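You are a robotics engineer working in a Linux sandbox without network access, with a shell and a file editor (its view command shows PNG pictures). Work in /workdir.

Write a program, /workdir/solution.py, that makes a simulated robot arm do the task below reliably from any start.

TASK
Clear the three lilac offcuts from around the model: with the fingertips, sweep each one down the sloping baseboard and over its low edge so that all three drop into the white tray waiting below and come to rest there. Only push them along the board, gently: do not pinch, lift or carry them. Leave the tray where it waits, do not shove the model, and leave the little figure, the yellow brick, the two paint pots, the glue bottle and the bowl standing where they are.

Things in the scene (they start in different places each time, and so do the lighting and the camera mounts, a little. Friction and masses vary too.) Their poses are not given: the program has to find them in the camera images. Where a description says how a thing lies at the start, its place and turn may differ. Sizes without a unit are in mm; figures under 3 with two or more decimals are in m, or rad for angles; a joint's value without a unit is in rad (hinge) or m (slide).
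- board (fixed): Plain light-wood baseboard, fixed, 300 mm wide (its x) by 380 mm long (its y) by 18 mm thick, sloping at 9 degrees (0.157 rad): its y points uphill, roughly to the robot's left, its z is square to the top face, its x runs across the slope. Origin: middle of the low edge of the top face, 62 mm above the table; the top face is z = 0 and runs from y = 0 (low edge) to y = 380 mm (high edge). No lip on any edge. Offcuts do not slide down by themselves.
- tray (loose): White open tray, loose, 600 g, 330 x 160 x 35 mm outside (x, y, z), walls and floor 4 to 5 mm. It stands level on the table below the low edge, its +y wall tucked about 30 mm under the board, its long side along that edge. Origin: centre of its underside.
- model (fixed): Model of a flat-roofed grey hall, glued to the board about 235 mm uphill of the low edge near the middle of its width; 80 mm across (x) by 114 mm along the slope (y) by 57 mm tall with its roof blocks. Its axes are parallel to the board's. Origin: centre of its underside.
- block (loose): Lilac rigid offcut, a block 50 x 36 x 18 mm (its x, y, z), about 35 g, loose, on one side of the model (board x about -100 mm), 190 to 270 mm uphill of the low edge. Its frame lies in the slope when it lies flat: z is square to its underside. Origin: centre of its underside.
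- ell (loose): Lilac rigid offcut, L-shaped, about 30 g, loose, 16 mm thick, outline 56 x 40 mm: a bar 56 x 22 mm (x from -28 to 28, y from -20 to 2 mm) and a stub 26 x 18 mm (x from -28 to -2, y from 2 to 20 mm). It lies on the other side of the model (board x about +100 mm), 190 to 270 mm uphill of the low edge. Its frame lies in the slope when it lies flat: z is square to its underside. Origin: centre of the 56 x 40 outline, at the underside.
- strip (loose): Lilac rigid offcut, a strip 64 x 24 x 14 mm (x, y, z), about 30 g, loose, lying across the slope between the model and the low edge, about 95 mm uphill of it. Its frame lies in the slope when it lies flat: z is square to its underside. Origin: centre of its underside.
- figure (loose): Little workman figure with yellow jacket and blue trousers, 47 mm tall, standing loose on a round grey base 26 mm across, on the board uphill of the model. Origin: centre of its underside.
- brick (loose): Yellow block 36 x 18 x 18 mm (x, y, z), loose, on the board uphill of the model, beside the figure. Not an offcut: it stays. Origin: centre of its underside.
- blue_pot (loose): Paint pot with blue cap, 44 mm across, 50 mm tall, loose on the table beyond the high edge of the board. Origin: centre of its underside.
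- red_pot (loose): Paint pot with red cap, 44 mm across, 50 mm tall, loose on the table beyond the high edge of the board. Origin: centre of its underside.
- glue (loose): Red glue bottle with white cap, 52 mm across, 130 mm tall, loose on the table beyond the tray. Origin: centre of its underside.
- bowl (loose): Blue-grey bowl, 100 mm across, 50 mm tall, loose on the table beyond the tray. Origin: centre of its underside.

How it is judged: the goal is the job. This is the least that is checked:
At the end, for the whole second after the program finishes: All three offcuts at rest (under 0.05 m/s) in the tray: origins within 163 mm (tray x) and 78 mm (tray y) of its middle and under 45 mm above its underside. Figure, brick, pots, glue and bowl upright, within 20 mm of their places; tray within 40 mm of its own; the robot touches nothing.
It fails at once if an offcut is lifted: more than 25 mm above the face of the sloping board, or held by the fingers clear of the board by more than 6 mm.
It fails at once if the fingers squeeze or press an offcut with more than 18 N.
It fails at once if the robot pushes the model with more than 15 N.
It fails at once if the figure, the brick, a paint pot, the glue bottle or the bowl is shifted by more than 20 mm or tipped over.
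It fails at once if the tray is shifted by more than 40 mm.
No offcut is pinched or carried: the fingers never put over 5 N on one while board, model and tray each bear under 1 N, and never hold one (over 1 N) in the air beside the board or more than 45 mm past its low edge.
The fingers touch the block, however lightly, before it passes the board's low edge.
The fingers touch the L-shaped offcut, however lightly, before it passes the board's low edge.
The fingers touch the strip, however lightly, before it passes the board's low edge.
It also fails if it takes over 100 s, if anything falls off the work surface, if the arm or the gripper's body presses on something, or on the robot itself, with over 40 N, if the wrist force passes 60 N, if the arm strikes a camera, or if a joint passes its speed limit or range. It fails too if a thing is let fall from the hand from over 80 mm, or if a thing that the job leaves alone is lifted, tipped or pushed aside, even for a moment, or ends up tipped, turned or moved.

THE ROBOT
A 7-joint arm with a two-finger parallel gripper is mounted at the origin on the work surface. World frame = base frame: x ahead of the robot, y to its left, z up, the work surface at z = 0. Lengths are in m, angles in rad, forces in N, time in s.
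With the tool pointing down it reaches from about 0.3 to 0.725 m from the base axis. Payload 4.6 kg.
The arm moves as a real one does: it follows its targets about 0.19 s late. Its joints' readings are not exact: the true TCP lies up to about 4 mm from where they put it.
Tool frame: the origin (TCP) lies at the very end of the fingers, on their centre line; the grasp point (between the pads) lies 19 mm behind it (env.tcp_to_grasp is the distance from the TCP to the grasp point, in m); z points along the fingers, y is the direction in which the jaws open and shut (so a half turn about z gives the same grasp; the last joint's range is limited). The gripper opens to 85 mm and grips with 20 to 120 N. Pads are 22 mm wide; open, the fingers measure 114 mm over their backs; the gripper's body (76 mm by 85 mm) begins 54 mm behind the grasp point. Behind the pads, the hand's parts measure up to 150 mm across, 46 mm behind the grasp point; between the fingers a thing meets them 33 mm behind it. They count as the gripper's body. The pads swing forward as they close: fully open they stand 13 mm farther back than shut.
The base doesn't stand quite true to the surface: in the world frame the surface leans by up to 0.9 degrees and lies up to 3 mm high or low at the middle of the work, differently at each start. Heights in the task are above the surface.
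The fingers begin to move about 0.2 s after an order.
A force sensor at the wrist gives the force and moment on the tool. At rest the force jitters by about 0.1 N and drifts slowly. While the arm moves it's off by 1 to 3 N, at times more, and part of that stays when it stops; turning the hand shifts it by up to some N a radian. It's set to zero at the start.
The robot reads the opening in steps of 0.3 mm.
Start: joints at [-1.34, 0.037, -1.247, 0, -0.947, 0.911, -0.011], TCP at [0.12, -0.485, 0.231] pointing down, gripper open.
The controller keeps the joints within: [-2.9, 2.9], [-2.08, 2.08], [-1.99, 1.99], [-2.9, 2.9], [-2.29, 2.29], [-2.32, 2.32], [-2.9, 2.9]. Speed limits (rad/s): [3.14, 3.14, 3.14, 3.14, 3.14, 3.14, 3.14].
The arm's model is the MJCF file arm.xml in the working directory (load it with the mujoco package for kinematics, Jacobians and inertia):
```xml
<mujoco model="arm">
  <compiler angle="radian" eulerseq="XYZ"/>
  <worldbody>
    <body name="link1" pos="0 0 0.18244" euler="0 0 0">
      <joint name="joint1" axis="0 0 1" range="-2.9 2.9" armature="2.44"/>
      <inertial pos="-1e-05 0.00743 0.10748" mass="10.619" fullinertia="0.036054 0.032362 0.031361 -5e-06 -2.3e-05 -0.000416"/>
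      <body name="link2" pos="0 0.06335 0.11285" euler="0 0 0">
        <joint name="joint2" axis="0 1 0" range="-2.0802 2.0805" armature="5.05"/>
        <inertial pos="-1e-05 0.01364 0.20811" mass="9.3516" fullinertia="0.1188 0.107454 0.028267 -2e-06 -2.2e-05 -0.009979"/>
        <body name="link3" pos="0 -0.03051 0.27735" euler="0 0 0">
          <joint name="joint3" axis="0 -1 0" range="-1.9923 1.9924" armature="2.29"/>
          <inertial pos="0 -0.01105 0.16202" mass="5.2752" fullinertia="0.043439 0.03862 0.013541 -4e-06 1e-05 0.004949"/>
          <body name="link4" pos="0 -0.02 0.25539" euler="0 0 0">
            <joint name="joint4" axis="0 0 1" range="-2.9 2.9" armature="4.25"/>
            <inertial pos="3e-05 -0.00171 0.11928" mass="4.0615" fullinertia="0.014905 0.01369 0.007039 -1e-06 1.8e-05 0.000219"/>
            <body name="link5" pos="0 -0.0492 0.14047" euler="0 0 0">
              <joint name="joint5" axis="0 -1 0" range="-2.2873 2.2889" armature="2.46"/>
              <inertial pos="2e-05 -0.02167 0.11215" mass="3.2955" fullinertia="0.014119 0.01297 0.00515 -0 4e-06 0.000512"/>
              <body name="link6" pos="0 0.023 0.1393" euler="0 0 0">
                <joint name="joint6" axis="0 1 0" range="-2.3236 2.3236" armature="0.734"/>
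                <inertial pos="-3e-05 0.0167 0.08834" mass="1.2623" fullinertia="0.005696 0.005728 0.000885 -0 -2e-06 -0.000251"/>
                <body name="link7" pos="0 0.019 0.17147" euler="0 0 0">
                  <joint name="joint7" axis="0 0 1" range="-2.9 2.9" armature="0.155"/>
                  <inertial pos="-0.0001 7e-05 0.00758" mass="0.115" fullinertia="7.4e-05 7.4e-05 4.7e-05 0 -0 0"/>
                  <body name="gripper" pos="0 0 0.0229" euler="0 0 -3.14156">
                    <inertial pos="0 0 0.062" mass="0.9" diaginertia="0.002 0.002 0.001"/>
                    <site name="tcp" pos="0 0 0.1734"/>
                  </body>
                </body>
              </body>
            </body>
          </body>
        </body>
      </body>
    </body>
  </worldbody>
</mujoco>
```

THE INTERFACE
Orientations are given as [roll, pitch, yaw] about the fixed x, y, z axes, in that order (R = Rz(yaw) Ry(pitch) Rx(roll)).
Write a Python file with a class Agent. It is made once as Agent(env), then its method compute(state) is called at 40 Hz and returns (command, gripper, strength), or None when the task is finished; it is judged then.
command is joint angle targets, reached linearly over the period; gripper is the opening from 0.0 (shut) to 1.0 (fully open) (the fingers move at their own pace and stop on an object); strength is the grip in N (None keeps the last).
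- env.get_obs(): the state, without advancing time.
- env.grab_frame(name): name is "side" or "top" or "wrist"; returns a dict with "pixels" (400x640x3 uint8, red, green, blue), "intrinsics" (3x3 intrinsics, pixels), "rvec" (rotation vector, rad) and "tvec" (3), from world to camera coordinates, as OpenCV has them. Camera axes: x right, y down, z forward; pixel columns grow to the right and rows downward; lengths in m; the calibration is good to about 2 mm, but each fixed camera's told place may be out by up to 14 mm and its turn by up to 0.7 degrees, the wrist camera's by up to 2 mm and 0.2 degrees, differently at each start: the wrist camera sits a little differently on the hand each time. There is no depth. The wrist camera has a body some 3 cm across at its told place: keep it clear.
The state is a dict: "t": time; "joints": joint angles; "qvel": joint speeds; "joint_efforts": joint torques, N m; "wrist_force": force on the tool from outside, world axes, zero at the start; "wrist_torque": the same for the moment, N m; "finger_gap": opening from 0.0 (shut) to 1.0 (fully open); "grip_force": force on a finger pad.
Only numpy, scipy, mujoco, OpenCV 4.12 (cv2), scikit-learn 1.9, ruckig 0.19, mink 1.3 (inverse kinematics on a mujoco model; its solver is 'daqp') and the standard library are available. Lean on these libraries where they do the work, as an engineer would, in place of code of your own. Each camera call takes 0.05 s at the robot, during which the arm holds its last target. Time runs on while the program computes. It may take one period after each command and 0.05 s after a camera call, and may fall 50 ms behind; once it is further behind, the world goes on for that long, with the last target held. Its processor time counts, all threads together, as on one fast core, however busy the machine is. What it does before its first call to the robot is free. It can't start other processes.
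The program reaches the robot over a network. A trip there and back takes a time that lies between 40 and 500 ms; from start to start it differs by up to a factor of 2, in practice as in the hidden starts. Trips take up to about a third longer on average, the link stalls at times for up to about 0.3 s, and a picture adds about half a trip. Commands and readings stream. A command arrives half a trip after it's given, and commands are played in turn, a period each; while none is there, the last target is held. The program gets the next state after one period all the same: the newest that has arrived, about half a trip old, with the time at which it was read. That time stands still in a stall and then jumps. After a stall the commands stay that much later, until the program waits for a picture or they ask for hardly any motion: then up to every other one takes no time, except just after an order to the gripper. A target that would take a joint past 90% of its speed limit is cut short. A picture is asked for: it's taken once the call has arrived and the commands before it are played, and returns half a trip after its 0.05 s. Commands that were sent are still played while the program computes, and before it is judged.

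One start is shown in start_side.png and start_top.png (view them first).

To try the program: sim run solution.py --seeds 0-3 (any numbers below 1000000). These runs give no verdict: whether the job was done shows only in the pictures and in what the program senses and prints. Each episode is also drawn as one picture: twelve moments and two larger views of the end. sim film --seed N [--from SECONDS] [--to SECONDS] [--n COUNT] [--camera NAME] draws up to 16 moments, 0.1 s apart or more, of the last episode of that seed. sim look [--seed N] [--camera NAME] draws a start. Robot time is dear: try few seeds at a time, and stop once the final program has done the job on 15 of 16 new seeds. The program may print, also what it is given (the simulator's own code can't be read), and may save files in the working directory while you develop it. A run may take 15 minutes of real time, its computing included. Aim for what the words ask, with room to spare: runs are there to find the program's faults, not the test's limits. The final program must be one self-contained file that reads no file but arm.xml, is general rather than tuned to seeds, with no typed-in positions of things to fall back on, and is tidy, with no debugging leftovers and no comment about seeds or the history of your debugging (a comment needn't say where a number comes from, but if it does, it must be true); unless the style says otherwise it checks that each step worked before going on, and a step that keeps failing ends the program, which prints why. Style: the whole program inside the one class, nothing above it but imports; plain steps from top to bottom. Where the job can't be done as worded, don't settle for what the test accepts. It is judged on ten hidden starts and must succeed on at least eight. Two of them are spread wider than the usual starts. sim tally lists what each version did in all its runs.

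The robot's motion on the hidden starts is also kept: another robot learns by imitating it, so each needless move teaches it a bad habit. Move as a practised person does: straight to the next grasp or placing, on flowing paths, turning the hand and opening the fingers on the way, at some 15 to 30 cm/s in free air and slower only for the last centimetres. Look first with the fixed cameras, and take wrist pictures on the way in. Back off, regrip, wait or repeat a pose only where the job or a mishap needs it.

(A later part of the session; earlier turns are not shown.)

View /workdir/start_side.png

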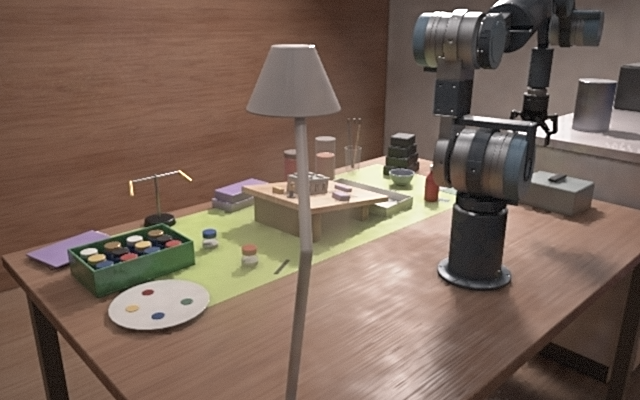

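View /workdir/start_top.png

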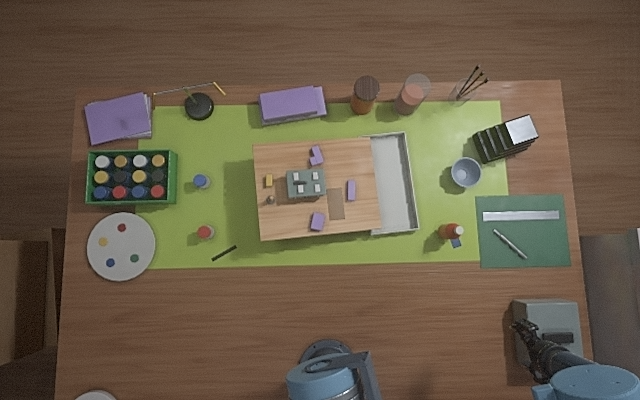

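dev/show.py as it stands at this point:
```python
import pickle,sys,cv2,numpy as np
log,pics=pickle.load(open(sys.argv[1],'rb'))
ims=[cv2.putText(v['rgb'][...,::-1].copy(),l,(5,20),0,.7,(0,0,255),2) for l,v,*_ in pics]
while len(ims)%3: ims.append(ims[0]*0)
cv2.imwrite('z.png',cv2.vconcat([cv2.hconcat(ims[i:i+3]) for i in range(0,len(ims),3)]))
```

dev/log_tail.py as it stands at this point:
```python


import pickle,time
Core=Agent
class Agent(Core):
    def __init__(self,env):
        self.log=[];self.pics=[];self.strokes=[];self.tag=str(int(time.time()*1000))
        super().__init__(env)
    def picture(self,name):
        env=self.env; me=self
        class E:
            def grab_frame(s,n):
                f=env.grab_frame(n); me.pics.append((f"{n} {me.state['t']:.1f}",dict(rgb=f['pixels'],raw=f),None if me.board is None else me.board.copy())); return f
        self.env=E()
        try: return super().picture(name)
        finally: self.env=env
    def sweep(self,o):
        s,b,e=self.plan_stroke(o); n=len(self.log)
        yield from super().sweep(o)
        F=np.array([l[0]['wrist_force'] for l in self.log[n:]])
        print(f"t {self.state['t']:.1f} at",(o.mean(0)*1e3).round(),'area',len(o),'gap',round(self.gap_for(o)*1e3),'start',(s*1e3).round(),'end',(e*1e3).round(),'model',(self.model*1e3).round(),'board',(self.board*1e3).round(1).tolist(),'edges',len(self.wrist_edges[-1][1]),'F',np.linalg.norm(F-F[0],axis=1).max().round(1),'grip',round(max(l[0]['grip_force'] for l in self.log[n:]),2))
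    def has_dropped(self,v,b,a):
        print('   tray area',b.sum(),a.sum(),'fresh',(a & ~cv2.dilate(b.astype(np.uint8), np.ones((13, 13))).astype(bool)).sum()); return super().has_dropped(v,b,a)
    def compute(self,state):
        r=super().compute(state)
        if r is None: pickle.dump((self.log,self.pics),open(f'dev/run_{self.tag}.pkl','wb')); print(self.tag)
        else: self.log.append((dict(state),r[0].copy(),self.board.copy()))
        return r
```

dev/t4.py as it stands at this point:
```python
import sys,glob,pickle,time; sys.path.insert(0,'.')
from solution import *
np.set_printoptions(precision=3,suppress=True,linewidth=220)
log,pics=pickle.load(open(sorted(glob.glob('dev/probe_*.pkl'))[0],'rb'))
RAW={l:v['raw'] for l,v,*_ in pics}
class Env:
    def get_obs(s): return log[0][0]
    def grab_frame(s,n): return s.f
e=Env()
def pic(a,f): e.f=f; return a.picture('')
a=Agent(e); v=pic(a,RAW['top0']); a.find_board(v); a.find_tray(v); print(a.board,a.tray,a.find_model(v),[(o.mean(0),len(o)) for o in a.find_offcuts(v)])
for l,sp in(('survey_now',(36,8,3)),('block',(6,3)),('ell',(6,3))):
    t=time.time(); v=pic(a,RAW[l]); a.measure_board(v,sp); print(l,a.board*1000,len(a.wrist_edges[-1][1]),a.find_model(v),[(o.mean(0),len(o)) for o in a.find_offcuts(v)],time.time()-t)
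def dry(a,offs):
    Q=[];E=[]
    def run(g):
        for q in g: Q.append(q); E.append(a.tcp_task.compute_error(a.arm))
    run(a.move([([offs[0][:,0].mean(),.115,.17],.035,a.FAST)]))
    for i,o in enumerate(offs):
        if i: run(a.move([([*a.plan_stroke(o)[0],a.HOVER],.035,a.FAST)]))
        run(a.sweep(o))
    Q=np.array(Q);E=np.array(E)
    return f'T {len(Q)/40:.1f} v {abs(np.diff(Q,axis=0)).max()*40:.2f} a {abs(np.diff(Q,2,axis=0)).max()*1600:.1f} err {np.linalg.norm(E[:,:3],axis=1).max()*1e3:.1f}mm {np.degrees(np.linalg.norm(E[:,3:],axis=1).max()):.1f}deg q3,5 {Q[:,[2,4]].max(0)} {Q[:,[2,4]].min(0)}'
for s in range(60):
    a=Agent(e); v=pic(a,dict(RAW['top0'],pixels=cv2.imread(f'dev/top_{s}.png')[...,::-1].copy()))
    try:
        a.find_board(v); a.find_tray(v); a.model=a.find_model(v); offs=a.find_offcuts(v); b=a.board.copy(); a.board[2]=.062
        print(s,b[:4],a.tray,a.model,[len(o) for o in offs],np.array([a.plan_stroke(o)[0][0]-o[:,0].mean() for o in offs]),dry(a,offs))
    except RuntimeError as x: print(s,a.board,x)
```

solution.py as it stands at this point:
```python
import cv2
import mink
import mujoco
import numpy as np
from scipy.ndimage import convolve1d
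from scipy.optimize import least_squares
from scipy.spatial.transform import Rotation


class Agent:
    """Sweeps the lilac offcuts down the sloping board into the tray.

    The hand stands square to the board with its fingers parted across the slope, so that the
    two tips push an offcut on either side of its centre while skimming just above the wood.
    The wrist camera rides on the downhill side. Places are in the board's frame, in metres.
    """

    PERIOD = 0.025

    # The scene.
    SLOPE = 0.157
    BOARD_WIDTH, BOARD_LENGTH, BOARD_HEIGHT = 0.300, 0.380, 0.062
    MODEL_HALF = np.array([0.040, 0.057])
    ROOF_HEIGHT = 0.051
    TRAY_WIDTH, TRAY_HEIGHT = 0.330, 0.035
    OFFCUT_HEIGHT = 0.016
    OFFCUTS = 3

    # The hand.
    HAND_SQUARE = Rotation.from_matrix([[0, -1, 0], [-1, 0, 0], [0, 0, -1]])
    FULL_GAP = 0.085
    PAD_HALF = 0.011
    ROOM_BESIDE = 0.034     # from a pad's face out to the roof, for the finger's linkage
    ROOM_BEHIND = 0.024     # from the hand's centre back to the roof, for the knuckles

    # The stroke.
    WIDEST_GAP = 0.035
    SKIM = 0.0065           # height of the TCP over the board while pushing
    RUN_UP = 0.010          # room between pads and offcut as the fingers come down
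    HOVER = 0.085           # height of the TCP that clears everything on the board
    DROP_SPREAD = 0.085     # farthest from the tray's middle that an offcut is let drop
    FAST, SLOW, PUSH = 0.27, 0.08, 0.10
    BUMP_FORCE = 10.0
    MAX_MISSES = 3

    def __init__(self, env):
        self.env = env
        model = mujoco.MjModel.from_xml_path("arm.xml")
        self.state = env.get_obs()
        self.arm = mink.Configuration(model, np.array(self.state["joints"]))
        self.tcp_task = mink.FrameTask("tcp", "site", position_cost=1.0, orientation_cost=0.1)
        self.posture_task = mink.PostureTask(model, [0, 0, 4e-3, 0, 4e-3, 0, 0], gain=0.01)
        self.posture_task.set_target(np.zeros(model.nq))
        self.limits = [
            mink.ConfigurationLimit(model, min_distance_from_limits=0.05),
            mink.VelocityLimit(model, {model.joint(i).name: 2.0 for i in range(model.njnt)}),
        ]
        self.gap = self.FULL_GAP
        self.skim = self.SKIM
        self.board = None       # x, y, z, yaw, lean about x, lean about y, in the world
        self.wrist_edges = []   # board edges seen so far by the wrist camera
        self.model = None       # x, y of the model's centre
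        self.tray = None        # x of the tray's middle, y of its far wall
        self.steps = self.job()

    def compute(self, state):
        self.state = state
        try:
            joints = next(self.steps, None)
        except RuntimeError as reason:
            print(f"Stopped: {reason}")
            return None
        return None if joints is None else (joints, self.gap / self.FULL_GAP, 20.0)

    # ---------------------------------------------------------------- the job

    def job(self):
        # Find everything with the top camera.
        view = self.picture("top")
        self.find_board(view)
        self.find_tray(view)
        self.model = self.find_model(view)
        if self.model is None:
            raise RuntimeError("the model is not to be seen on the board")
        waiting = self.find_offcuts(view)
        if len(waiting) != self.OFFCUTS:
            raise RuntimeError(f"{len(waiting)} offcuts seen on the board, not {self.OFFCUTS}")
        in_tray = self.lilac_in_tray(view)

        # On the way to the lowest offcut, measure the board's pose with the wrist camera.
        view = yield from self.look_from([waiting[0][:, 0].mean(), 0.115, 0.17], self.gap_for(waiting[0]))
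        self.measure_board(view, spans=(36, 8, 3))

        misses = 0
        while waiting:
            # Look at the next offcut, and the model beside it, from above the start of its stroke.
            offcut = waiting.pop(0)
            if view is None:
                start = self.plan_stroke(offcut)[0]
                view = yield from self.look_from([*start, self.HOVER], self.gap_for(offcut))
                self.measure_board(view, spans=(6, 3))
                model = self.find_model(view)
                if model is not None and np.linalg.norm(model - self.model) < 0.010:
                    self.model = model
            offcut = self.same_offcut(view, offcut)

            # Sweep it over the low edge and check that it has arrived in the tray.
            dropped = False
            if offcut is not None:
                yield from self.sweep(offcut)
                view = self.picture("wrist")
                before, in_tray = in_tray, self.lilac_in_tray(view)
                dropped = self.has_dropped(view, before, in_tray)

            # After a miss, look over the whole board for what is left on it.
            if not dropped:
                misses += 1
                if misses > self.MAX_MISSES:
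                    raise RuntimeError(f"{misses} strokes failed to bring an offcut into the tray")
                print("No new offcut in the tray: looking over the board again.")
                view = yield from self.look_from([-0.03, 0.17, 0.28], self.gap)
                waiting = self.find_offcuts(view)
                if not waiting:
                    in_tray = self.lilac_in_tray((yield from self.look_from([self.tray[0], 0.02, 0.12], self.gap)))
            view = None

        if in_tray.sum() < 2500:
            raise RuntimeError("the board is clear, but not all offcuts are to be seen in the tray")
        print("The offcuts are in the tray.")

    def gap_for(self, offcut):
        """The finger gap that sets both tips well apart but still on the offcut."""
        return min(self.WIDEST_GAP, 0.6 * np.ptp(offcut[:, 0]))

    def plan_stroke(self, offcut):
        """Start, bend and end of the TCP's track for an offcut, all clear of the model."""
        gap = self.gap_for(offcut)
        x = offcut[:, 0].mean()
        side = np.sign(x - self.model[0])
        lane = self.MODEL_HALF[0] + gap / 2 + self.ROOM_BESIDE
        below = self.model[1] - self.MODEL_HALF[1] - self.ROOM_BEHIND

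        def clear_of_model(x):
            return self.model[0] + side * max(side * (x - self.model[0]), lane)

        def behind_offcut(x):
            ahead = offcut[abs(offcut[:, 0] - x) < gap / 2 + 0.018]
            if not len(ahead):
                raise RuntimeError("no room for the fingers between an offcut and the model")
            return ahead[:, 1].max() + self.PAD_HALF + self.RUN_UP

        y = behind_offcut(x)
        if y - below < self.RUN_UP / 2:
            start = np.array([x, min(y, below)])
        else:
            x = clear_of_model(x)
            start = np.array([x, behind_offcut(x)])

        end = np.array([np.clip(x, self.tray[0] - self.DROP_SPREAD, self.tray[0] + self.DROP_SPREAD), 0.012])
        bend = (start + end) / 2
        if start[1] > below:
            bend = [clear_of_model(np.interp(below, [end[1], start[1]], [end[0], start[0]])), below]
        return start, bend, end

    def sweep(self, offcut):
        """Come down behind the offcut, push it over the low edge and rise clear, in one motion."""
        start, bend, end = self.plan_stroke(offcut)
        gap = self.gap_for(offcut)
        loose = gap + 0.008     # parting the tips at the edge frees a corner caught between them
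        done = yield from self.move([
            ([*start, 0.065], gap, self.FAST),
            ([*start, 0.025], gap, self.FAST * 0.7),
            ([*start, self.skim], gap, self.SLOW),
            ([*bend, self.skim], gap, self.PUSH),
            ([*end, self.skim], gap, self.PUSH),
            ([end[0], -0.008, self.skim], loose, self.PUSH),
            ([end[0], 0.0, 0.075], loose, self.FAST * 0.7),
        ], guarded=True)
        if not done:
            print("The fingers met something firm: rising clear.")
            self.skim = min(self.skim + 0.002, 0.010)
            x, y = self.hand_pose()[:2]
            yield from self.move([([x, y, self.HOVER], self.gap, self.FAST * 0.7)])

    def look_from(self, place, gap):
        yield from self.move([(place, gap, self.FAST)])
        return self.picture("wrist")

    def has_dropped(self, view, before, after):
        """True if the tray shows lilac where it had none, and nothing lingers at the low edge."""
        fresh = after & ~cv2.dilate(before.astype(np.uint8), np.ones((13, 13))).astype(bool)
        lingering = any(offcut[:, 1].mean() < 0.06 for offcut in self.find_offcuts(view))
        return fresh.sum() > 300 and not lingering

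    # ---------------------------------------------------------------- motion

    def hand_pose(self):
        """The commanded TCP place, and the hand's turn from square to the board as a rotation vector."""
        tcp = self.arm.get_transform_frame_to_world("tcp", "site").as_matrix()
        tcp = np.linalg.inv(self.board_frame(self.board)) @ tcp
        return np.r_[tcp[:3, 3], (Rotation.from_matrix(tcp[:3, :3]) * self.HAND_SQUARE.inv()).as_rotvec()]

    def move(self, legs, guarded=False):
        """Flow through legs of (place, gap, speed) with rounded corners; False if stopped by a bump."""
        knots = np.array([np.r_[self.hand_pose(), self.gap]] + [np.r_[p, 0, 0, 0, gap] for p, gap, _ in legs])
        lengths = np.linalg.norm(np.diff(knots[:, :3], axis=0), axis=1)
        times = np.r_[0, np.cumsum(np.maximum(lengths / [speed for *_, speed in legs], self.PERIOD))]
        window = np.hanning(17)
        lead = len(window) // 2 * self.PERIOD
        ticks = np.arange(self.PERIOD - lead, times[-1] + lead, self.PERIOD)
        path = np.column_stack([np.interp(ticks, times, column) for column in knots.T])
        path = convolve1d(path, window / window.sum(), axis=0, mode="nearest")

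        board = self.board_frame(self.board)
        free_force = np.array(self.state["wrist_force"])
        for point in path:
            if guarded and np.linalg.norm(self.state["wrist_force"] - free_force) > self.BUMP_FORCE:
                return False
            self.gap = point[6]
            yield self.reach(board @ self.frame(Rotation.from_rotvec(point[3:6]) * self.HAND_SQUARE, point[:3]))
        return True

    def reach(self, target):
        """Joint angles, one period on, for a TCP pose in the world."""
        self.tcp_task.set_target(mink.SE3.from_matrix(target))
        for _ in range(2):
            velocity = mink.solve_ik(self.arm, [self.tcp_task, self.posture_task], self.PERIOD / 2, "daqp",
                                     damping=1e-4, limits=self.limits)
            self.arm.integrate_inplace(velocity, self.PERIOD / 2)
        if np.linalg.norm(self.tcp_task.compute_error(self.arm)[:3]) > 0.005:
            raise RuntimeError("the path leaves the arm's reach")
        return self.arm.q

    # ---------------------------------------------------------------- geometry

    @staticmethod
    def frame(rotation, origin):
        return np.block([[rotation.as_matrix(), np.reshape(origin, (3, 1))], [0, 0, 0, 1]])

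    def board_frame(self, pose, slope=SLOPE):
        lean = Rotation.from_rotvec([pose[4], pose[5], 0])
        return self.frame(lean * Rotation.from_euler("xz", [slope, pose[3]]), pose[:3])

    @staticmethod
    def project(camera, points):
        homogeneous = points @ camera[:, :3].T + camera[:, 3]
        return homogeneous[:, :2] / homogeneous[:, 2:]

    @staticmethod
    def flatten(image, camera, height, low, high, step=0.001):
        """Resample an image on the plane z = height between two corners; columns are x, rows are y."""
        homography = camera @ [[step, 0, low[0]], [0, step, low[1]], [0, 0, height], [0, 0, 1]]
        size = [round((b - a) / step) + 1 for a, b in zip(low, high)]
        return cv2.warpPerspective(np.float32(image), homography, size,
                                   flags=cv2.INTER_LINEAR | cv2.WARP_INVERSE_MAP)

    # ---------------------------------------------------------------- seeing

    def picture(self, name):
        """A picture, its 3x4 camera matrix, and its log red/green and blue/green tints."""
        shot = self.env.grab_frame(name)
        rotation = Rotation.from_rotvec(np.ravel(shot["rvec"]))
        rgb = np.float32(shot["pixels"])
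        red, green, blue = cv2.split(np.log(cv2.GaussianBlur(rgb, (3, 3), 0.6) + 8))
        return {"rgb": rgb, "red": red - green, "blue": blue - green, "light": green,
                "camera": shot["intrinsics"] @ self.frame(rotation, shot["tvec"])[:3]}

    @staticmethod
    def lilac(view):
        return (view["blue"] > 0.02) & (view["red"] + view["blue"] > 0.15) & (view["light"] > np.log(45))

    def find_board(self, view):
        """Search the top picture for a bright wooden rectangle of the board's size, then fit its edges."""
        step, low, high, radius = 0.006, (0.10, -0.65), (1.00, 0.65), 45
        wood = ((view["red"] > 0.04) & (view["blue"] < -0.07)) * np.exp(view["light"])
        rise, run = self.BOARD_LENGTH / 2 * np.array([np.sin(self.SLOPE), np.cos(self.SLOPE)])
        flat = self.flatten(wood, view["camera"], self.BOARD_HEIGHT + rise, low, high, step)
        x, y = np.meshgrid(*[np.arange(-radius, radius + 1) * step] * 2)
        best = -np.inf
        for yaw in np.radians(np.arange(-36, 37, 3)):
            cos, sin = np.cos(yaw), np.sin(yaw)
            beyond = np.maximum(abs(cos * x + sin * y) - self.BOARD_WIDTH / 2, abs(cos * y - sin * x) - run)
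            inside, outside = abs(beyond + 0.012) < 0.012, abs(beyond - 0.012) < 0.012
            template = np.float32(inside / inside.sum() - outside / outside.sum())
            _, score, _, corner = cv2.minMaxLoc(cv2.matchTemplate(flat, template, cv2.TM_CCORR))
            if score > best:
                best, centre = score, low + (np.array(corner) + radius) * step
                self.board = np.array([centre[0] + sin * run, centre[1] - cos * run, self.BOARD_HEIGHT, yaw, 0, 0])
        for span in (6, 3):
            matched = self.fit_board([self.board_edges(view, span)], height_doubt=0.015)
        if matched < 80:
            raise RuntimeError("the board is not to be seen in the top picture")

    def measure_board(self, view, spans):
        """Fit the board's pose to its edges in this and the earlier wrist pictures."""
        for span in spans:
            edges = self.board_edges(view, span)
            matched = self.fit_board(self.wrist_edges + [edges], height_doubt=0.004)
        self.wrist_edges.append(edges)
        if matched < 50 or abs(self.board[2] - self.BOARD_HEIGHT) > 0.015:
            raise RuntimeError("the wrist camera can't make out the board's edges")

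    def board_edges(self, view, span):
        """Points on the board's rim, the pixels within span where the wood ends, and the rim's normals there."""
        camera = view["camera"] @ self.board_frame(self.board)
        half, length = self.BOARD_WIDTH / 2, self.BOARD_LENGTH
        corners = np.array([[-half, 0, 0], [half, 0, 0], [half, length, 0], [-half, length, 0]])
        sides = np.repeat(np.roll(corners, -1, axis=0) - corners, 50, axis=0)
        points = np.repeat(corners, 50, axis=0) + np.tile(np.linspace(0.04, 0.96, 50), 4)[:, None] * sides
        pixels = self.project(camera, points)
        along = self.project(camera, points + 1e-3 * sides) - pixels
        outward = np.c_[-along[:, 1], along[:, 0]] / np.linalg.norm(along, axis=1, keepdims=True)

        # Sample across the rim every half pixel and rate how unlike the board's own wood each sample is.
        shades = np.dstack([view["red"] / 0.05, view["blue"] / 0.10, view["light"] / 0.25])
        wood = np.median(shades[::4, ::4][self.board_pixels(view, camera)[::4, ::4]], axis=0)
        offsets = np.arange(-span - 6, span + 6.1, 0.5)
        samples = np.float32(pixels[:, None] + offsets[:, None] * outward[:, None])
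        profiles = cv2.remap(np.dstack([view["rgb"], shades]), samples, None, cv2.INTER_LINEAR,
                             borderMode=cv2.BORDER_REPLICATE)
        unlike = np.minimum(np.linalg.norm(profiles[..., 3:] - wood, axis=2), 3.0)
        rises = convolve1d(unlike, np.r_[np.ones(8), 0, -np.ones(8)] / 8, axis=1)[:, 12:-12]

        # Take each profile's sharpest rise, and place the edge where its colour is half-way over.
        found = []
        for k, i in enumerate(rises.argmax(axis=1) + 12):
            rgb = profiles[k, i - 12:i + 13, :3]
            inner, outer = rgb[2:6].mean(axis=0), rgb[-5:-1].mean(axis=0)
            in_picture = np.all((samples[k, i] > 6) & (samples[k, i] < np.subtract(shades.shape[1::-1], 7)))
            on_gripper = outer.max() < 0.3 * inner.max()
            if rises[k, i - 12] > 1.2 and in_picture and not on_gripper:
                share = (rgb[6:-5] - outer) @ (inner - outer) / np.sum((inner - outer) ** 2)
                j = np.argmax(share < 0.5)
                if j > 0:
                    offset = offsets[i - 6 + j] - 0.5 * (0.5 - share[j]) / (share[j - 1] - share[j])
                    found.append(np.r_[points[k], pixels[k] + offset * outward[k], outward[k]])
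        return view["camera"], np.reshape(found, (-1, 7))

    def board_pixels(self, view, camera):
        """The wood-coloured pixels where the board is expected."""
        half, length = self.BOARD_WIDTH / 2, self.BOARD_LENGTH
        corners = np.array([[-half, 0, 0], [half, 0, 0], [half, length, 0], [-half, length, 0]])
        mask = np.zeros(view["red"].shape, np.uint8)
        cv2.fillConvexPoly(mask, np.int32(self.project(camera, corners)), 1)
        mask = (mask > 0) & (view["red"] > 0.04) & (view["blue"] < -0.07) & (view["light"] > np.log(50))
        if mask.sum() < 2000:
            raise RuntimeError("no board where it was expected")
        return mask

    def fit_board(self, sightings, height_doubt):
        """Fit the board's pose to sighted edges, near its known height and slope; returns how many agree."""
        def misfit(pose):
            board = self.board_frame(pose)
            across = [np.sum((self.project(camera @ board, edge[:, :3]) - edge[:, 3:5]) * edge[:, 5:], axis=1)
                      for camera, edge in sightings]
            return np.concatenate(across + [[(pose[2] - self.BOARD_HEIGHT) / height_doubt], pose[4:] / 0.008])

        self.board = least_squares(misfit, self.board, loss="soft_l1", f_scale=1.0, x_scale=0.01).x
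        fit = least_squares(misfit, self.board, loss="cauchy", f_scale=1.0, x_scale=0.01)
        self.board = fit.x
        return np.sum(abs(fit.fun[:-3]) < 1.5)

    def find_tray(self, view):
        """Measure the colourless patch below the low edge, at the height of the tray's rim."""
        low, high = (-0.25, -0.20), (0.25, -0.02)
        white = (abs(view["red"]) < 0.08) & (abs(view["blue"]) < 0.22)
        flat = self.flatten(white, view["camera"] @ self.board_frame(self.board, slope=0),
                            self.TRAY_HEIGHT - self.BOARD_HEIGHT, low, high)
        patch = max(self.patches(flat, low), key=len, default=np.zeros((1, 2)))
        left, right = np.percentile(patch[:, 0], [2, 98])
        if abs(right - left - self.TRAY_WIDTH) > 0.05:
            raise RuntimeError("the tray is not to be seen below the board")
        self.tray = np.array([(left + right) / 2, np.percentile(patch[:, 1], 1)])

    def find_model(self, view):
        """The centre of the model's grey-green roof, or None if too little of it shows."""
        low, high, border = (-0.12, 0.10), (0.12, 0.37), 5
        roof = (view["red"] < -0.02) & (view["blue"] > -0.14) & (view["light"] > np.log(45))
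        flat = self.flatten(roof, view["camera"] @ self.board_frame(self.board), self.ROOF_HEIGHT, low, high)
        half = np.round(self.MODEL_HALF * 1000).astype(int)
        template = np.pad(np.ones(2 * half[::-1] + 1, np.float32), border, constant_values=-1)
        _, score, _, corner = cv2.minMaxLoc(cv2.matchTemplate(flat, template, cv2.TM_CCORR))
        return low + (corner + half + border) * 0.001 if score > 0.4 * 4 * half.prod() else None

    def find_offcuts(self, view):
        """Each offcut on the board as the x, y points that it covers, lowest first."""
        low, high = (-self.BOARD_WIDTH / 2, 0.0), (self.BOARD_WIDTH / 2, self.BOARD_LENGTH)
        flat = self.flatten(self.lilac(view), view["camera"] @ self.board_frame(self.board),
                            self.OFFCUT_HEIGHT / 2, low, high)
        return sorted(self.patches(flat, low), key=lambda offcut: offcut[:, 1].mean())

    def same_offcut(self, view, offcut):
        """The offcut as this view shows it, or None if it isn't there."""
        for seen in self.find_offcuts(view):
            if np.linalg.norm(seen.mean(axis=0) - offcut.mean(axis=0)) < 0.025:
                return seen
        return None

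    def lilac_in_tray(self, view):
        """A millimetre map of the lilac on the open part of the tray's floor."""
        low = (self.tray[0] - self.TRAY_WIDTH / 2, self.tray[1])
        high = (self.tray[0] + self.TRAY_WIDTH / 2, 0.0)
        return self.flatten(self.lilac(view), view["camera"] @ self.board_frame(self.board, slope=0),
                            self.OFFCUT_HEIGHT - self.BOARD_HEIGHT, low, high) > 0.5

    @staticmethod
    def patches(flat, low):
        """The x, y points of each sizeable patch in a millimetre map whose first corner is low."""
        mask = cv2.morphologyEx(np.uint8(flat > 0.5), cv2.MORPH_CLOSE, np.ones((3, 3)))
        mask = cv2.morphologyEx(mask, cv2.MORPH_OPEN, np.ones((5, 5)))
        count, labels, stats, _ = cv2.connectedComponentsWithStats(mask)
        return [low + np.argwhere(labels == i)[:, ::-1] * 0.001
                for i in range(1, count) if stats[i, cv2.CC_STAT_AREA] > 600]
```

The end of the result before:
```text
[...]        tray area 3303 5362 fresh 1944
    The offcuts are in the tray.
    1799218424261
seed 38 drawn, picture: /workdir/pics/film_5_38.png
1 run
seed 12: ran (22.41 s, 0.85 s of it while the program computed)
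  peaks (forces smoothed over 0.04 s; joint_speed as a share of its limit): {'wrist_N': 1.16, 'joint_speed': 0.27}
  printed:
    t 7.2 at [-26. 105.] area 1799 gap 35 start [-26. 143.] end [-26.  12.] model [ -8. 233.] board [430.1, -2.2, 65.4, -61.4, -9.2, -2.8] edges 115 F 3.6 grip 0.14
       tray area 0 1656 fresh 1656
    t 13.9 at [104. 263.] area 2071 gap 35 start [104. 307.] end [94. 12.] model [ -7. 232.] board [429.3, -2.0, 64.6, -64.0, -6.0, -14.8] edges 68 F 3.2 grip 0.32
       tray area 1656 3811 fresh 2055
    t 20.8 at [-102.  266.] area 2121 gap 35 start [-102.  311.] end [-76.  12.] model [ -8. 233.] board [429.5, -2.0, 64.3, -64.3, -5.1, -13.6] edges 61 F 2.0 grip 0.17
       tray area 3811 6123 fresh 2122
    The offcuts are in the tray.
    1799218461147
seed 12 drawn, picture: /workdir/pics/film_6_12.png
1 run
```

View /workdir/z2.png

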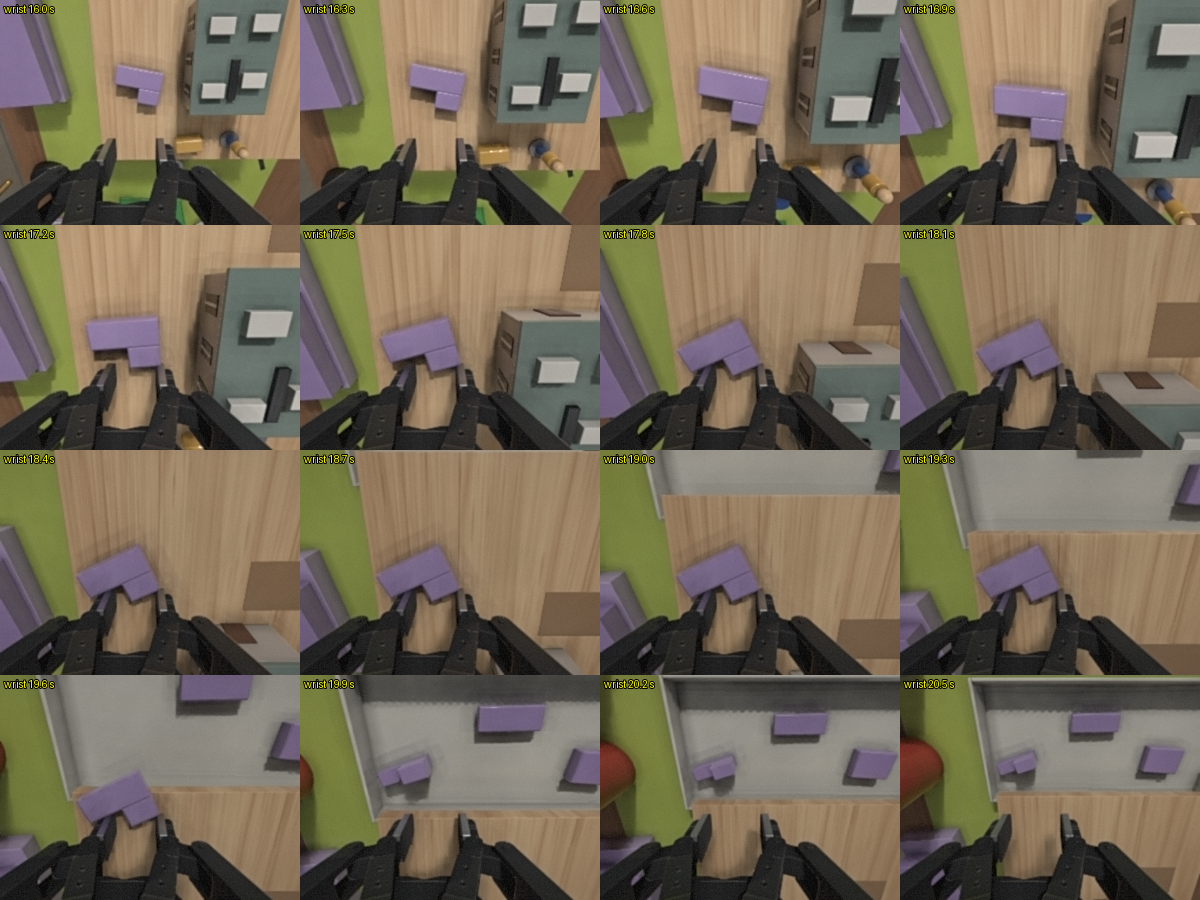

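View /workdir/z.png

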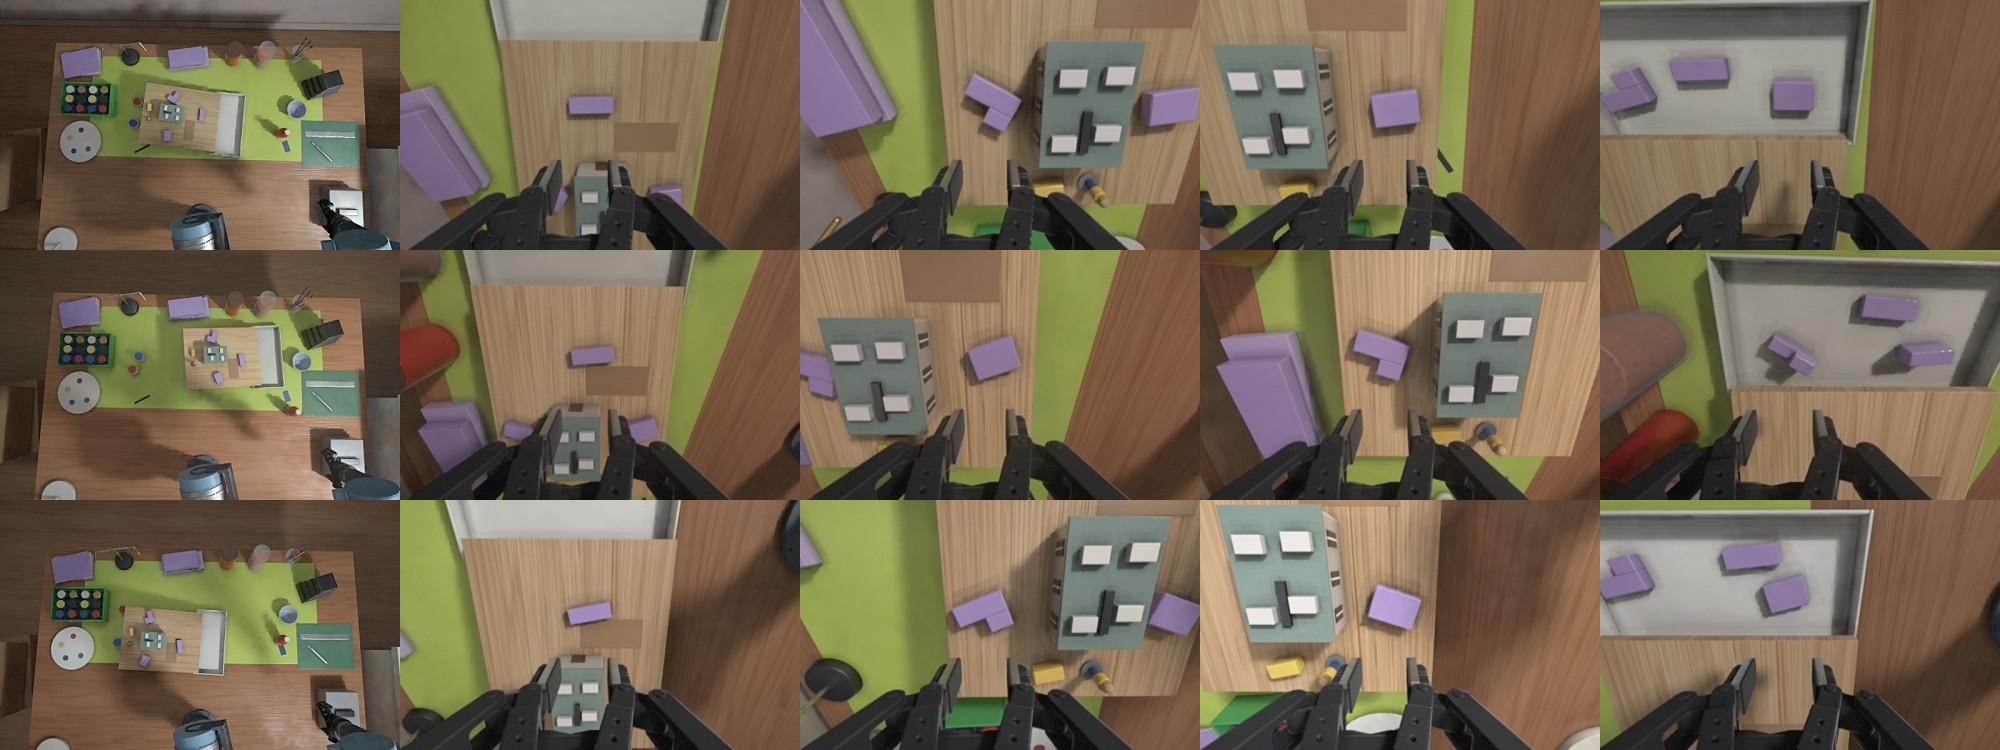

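```bash
cd /workdir; python - <<'E'
s=open('solution.py').read()
def rep(a,b):
    global s
    assert s.count(a)==1,a
    s=s.replace(a,b)
rep("DROP_SPREAD = 0.085","DROP_SPREAD = 0.075")
old=s[s.index("    def job(self):"):s.index("    def gap_for")]
rep(old,'''    def job(self):
        # Find everything with the top camera.
        view = self.picture("top")
        self.find_board(view)
        board_from_top = self.board
        self.find_tray(view)
        self.model = self.find_model(view)
        if self.model is None:
            raise RuntimeError("the model is not to be seen on the board")
        waiting = self.find_offcuts(view, self.board)
        if len(waiting) != self.OFFCUTS:
            raise RuntimeError(f"{len(waiting)} offcuts seen on the board, not {self.OFFCUTS}")
        in_tray = self.lilac_in_tray(view)

        # On the way to the lowest offcut, measure the board's pose with the wrist camera.
        view = yield from self.look_from([waiting[0][:, 0].mean(), 0.115, 0.17], self.gap_for(waiting[0]))
        self.measure_board(view, spans=(36, 8, 3))

        misses = 0
        while waiting:
            # Look at the next offcut, and the model beside it, from above the start of its stroke.
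            offcut = waiting.pop(0)
            if view is None:
                start = self.plan_stroke(offcut)[0]
                view = yield from self.look_from([*start, self.HOVER], self.gap_for(offcut))
                self.measure_board(view, spans=(6, 3))
                model = self.find_model(view)
                if model is not None and np.linalg.norm(model - self.model) < 0.010:
                    self.model = model
            offcut = self.same_offcut(view, offcut)

            # Sweep it over the low edge and check that it has arrived in the tray.
            dropped = False
            if offcut is not None:
                yield from self.sweep(offcut)
                view = self.picture("wrist")
                dropped = self.has_dropped(view, in_tray)
                in_tray |= self.lilac_in_tray(view)

            # After a miss, look over the whole board for what is left; after the last, see that it is clear.
            if not dropped:
                misses += 1
                if misses > self.MAX_MISSES:
                    raise RuntimeError(f"{misses} tries failed to bring an offcut into the tray")
                print("No new offcut in the tray: looking over the board again.")
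                view = yield from self.look_from([-0.03, 0.17, 0.28], self.gap)
                waiting = self.find_offcuts(view, self.board)
                if not waiting:
                    view = yield from self.look_from([self.tray[0], 0.01, 0.12], self.gap)
                    if self.lilac_in_tray(view).sum() < self.AREA_OF_ALL:
                        raise RuntimeError("the board is clear, but not all offcuts show in the tray")
            elif not waiting:
                waiting = self.find_offcuts(self.picture("top"), board_from_top)
            view = None

        print("The board is clear and the offcuts are in the tray.")

''')
old=s[s.index("    def has_dropped"):s.index("    # ---------------------------------------------------------------- motion")]
rep(old,'''    def has_dropped(self, view, before):
        """True if the tray shows lilac where it had none, and nothing lingers at the low edge."""
        fresh = self.lilac_in_tray(view) & (cv2.dilate(np.uint8(before), np.ones((13, 13))) == 0)
        lingering = any(offcut[:, 1].mean() < 0.06 for offcut in self.find_offcuts(view, self.board))
        return fresh.sum() > self.AREA_OF_ONE and not lingering

''')
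rep("    OFFCUTS = 3\n","    OFFCUTS = 3\n    AREA_OF_ONE, AREA_OF_ALL = 600, 4400    # least lilac, in square mm, taken for one offcut and for all\n")
rep("def find_offcuts(self, view):","def find_offcuts(self, view, board):")
rep('''self.flatten(self.lilac(view), view["camera"] @ self.board_frame(self.board),
                            self.OFFCUT_HEIGHT / 2''','''self.flatten(self.lilac(view), view["camera"] @ self.board_frame(board),
                            self.OFFCUT_HEIGHT / 2''')
rep("for seen in self.find_offcuts(view):","for seen in self.find_offcuts(view, self.board):")
rep("    @staticmethod\n    def patches(flat, low):","    def patches(self, flat, low):")
rep("cv2.CC_STAT_AREA] > 600]","cv2.CC_STAT_AREA] > self.AREA_OF_ONE]")
c='''        half, length = self.BOARD_WIDTH / 2, self.BOARD_LENGTH
        corners = np.array([[-half, 0, 0], [half, 0, 0], [half, length, 0], [-half, length, 0]])
'''
s=s.replace(c,'')
rep("np.roll(corners, -1, axis=0) - corners, 50","np.roll(self.CORNERS, -1, axis=0) - self.CORNERS, 50")
rep("np.repeat(corners, 50","np.repeat(self.CORNERS, 50")
rep("self.project(camera, corners)","self.project(camera, self.CORNERS)")
rep("    MODEL_HALF =","    CORNERS = np.array([[-0.5, 0, 0], [0.5, 0, 0], [0.5, 1, 0], [-0.5, 1, 0]]) * [BOARD_WIDTH, BOARD_LENGTH, 0]\n    MODEL_HALF =")
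open('solution.py','w').write(s)
t=open('dev/log_tail.py').read()
a=t.index("    def has_dropped"); b=t.index("    def compute")
t=t[:a]+'''    def has_dropped(self,v,b):
        a=self.lilac_in_tray(v); print('   tray area',b.sum(),a.sum(),'fresh',(a & ~cv2.dilate(b.astype(np.uint8), np.ones((13, 13))).astype(bool)).sum()); return super().has_dropped(v,b)
'''+t[b:]
t=t.replace("s,b,e=self.plan_stroke(o);","s,b,e=self.plan_stroke(o); self.strokes.append((s,self.board.copy()));")
open('dev/log_tail.py','w').write(t)
E
cat > dev/touch_tail.py <<'E'


Logged=Agent
class Agent(Logged):
    def job(self):
        yield from super().job()
        for s,b in self.strokes:
            self.board=b
            yield from self.move([([*self.hand_pose()[:2],.085],.035,.27),([*s,.085],.035,.27),([*s,.007],.035,.15)])
            for _ in range(16): yield self.arm.q
            f0=np.array(self.state['wrist_force']); z=.007
            while z>-.008 and (self.state['wrist_force']-f0)[2]<2.5:
                z-=.003*.025; yield self.reach(self.board_frame(b)@self.frame(self.HAND_SQUARE,[*s,z]))
            c=mink.Configuration(self.arm.model,np.array(self.state['joints']))
            print('contact at TCP height mm',round(1e3*(np.linalg.inv(self.board_frame(b))@c.get_transform_frame_to_world('tcp','site').as_matrix())[2,3],1))
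        yield from self.move([([*s,.03],.035,.2)])
E
cat > dev/miss_tail.py <<'E'


Logged=Agent
class Agent(Logged):
    n=0
    def plan_stroke(self,o):
        s,b,e=super().plan_stroke(o)
        if self.n==2 and self.spoil:
            d=np.array([np.sign(s[0])*.024,0]); return s+d,b+d,e+d
        return s,b,e
    spoil=False
    def sweep(self,o):
        self.n+=1; self.spoil=True
        yield from super().sweep(o)
        self.spoil=False
E
cat solution.py dev/log_tail.py dev/touch_tail.py > dev/touch.py; cat solution.py dev/log_tail.py dev/miss_tail.py > dev/miss.py
sim run dev/touch.py --seeds 44-46; sim run dev/miss.py --seeds 30; python dev/show.py $(ls dev/run_*.pkl|tail -1)
sed -i 's/a.find_offcuts(v)/a.find_offcuts(v,a.board)/g' dev/t4.py
cat > dev/t6.py <<'E'
exec(open('dev/t4.py').read().split("for s in range(60)")[0])
for x in(.38,.5,.64):
  for y in(-.32,-.12,.08):
    for yaw in(-.3,.3):
        a=Agent(e); v=pic(a,RAW['top0']); a.find_board(v); a.find_tray(v); a.model=a.find_model(v); offs=a.find_offcuts(v,a.board)
        offs[1]+=[.015,.07]; offs[2]+=[-.015,.03]; a.board[:4]=x,y,.062,yaw
        try: print(x,y,yaw,dry(a,offs))
        except RuntimeError as r: print(x,y,yaw,r)
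E
python dev/t6.py | tail -18
```

View /workdir/z.png

```text
seed 44: ran (41.99 s, 1.34 s of it while the program computed)
  peaks (forces smoothed over 0.04 s; joint_speed as a share of its limit): {'wrist_N': 26.27, 'joint_speed': 0.28}
  printed:
    t 8.0 at [-18.  92.] area 1796 gap 35 start [-18. 129.] end [-18.  12.] model [  7. 240.] board [592.9, -104.5, 64.5, 193.5, -7.3, -3.7] edges 114 F 4.3 grip 0.11
       tray area 0 1764 fresh 1764
    t 15.0 at [ 95. 256.] area 2094 gap 35 start [100. 302.] end [79. 12.] model [  9. 239.] board [592.7, -104.5, 64.7, 192.5, -8.9, -5.8] edges 70 F 2.8 grip 0.15
       tray area 1764 3446 fresh 1644
    t 22.2 at [-99. 263.] area 2058 gap 34 start [-99. 309.] end [-71.  12.] model [  7. 238.] board [592.7, -104.6, 65.2, 193.2, -11.3, -5.9] edges 63 F 2.4 grip 0.09
       tray area 3472 5399 fresh 2110
    The board is clear and the offcuts are in the tray.
    contact at TCP height mm -1.0
    contact at TCP height mm -1.2
    contact at TCP height mm -1.7
    1799218588936
seed 45: ran (37.67 s, 0.94 s of it while the program computed)
  peaks (forces smoothed over 0.04 s; joint_speed as a share of its limit): {'wrist_N': 21.9, 'joint_speed': 0.29}
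  printed:
    t 7.4 at [12. 94.] area 1760 gap 35 start [ 12. 133.] end [12. 12.] model [  3. 238.] board [611.6, -161.4, 65.0, 139.1, -4.7, -2.0] edges 117 F 2.7 grip 0.02
       tray area 0 1723 fresh 1723
    t 13.7 at [ 91. 200.] area 2045 gap 35 start [ 96. 253.] end [73. 12.] model [  5. 236.] board [612.4, -161.2, 64.8, 139.8, -0.7, 8.7] edges 69 F 2.7 grip 0.08
       tray area 1723 3534 fresh 1787
    t 20.6 at [-98. 260.] area 2047 gap 35 start [-98. 308.] end [-77.  12.] model [  4. 235.] board [612.9, -161.3, 64.8, 140.4, -2.8, 13.7] edges 63 F 2.3 grip 0.18
       tray area 3543 5649 fresh 1727
    The board is clear and the offcuts are in the tray.
    contact at TCP height mm 1.3
    contact at TCP height mm 1.3
    contact at TCP height mm 0.1
    1799218588886
seed 46: ran (38.68 s, 0.99 s of it while the program computed)
  peaks (forces smoothed over 0.04 s; joint_speed as a share of its limit): {'wrist_N': 21.94, 'joint_speed': 0.34}
  printed:
    t 7.6 at [ 8. 95.] area 1689 gap 35 start [  8. 131.] end [ 8. 12.] model [  4. 231.] board [602.3, -92.4, 63.8, 82.1, -12.0, -0.4] edges 114 F 2.2 grip 0.1
       tray area 0 1877 fresh 1877
    t 13.8 at [-109.  200.] area 2004 gap 33 start [-109.  243.] end [-74.  12.] model [  4. 231.] board [603.0, -92.3, 63.6, 82.9, -9.8, 9.6] edges 32 F 2.7 grip 0.06
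       tray area 1877 4095 fresh 2150
    t 20.7 at [ 95. 257.] area 2014 gap 35 start [ 98. 308.] end [76. 12.] model [  6. 230.] board [602.5, -92.3, 63.5, 80.8, -9.7, -1.0] edges 71 F 3.1 grip 0.1
       tray area 4115 5893 fresh 1561
    The board is clear and the offcuts are in the tray.
    contact at TCP height mm 0.3
    contact at TCP height mm -1.3
    contact at TCP height mm 0.6
    1799218588886
seed 44 drawn, picture: /workdir/pics/film_9_44.png
seed 45 drawn, picture: /workdir/pics/film_9_45.png
seed 46 drawn, picture: /workdir/pics/film_9_46.png
3 run
seed 30: ran (21.74 s, 0.11 s of it while the program computed)
  peaks (forces smoothed over 0.04 s; joint_speed as a share of its limit): {'wrist_N': 0.94, 'joint_speed': 0.22}
  printed:
    t 6.6 at [-4. 88.] area 1702 gap 35 start [ -4. 127.] end [-4. 12.] model [  7. 235.] board [601.7, -16.1, 63.4, 71.6, -11.9, -0.4] edges 111 F 3.2 grip 0.16
       tray area 0 1701 fresh 1701
    t 12.9 at [ 96. 235.] area 2062 gap 35 start [124. 278.] end [97. 12.] model [  9. 235.] board [600.8, -16.0, 62.4, 71.1, -4.7, -14.6] edges 67 F 2.9 grip 0.06
       tray area 1701 3592 fresh 1796
    t 19.6 at [-101.  252.] area 2047 gap 35 start [-101.  298.] end [-77.  12.] model [  7. 234.] board [600.7, -16.1, 62.6, 71.3, -5.6, -14.8] edges 57 F 3.4 grip 0.04
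       tray area 3618 5419 fresh 1514
    The board is clear and the offcuts are in the tray.
    1799218667310
seed 30 drawn, picture: /workdir/pics/film_10_30.png
1 run
0.38 -0.32 -0.3 T 17.0 v 0.90 a 4.3 err 0.0mm 0.0deg q3,5 [-1.155 -0.705] [-1.926 -1.086]
0.38 -0.32 0.3 T 16.9 v 1.61 a 21.8 err 0.0mm 0.0deg q3,5 [-1.155 -0.712] [-1.942 -1.684]
0.38 -0.12 -0.3 T 17.6 v 0.91 a 5.4 err 0.0mm 0.0deg q3,5 [-1.2   -0.739] [-1.942 -1.336]
0.38 -0.12 0.3 T 17.5 v 1.74 a 13.2 err 0.0mm 0.1deg q3,5 [-1.247 -0.825] [-1.942 -1.869]
0.38 0.08 -0.3 T 18.2 v 0.98 a 10.8 err 0.0mm 0.0deg q3,5 [-1.004 -0.637] [-1.942 -1.571]
0.38 0.08 0.3 T 18.2 v 0.81 a 6.4 err 0.0mm 0.0deg q3,5 [-1.247 -0.769] [-1.942 -1.437]
0.5 -0.32 -0.3 T 17.4 v 0.82 a 4.2 err 0.0mm 0.0deg q3,5 [-0.689 -0.548] [-1.634 -0.963]
0.5 -0.32 0.3 T 17.2 v 1.03 a 5.5 err 0.0mm 0.0deg q3,5 [-0.743 -0.558] [-1.907 -1.11 ]
0.5 -0.12 -0.3 T 17.9 v 0.82 a 4.3 err 0.0mm 0.0deg q3,5 [-0.737 -0.55 ] [-1.778 -1.051]
0.5 -0.12 0.3 T 17.8 v 0.78 a 11.7 err 0.0mm 0.0deg q3,5 [-1.096 -0.676] [-1.942 -1.12 ]
0.5 0.08 -0.3 T 18.4 v 1.16 a 7.0 err 0.0mm 0.0deg q3,5 [-0.476 -0.413] [-1.863 -1.138]
0.5 0.08 0.3 T 18.4 v 0.69 a 3.1 err 0.0mm 0.0deg q3,5 [-0.943 -0.634] [-1.825 -1.166]
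0.64 -0.32 -0.3 T 17.9 v 2.00 a 37.7 err 3.9mm 8.0deg q3,5 [0.016 0.005] [-1.25  -0.949]
0.64 -0.32 0.3 T 17.7 v 2.00 a 44.6 err 2.5mm 5.0deg q3,5 [ 0.006 -0.003] [-1.575 -0.952]
0.64 -0.12 -0.3 T 18.2 v 2.00 a 63.3 err 3.4mm 6.9deg q3,5 [0.016 0.001] [-1.427 -1.   ]
0.64 -0.12 0.3 T 18.1 v 1.14 a 7.2 err 0.0mm 0.0deg q3,5 [-0.424 -0.393] [-1.606 -1.014]
0.64 0.08 -0.3 the path leaves the arm's reach
0.64 0.08 0.3 T 18.6 v 0.97 a 5.7 err 0.0mm 0.0deg q3,5 [-0.241 -0.307] [-1.462 -1.088]
```

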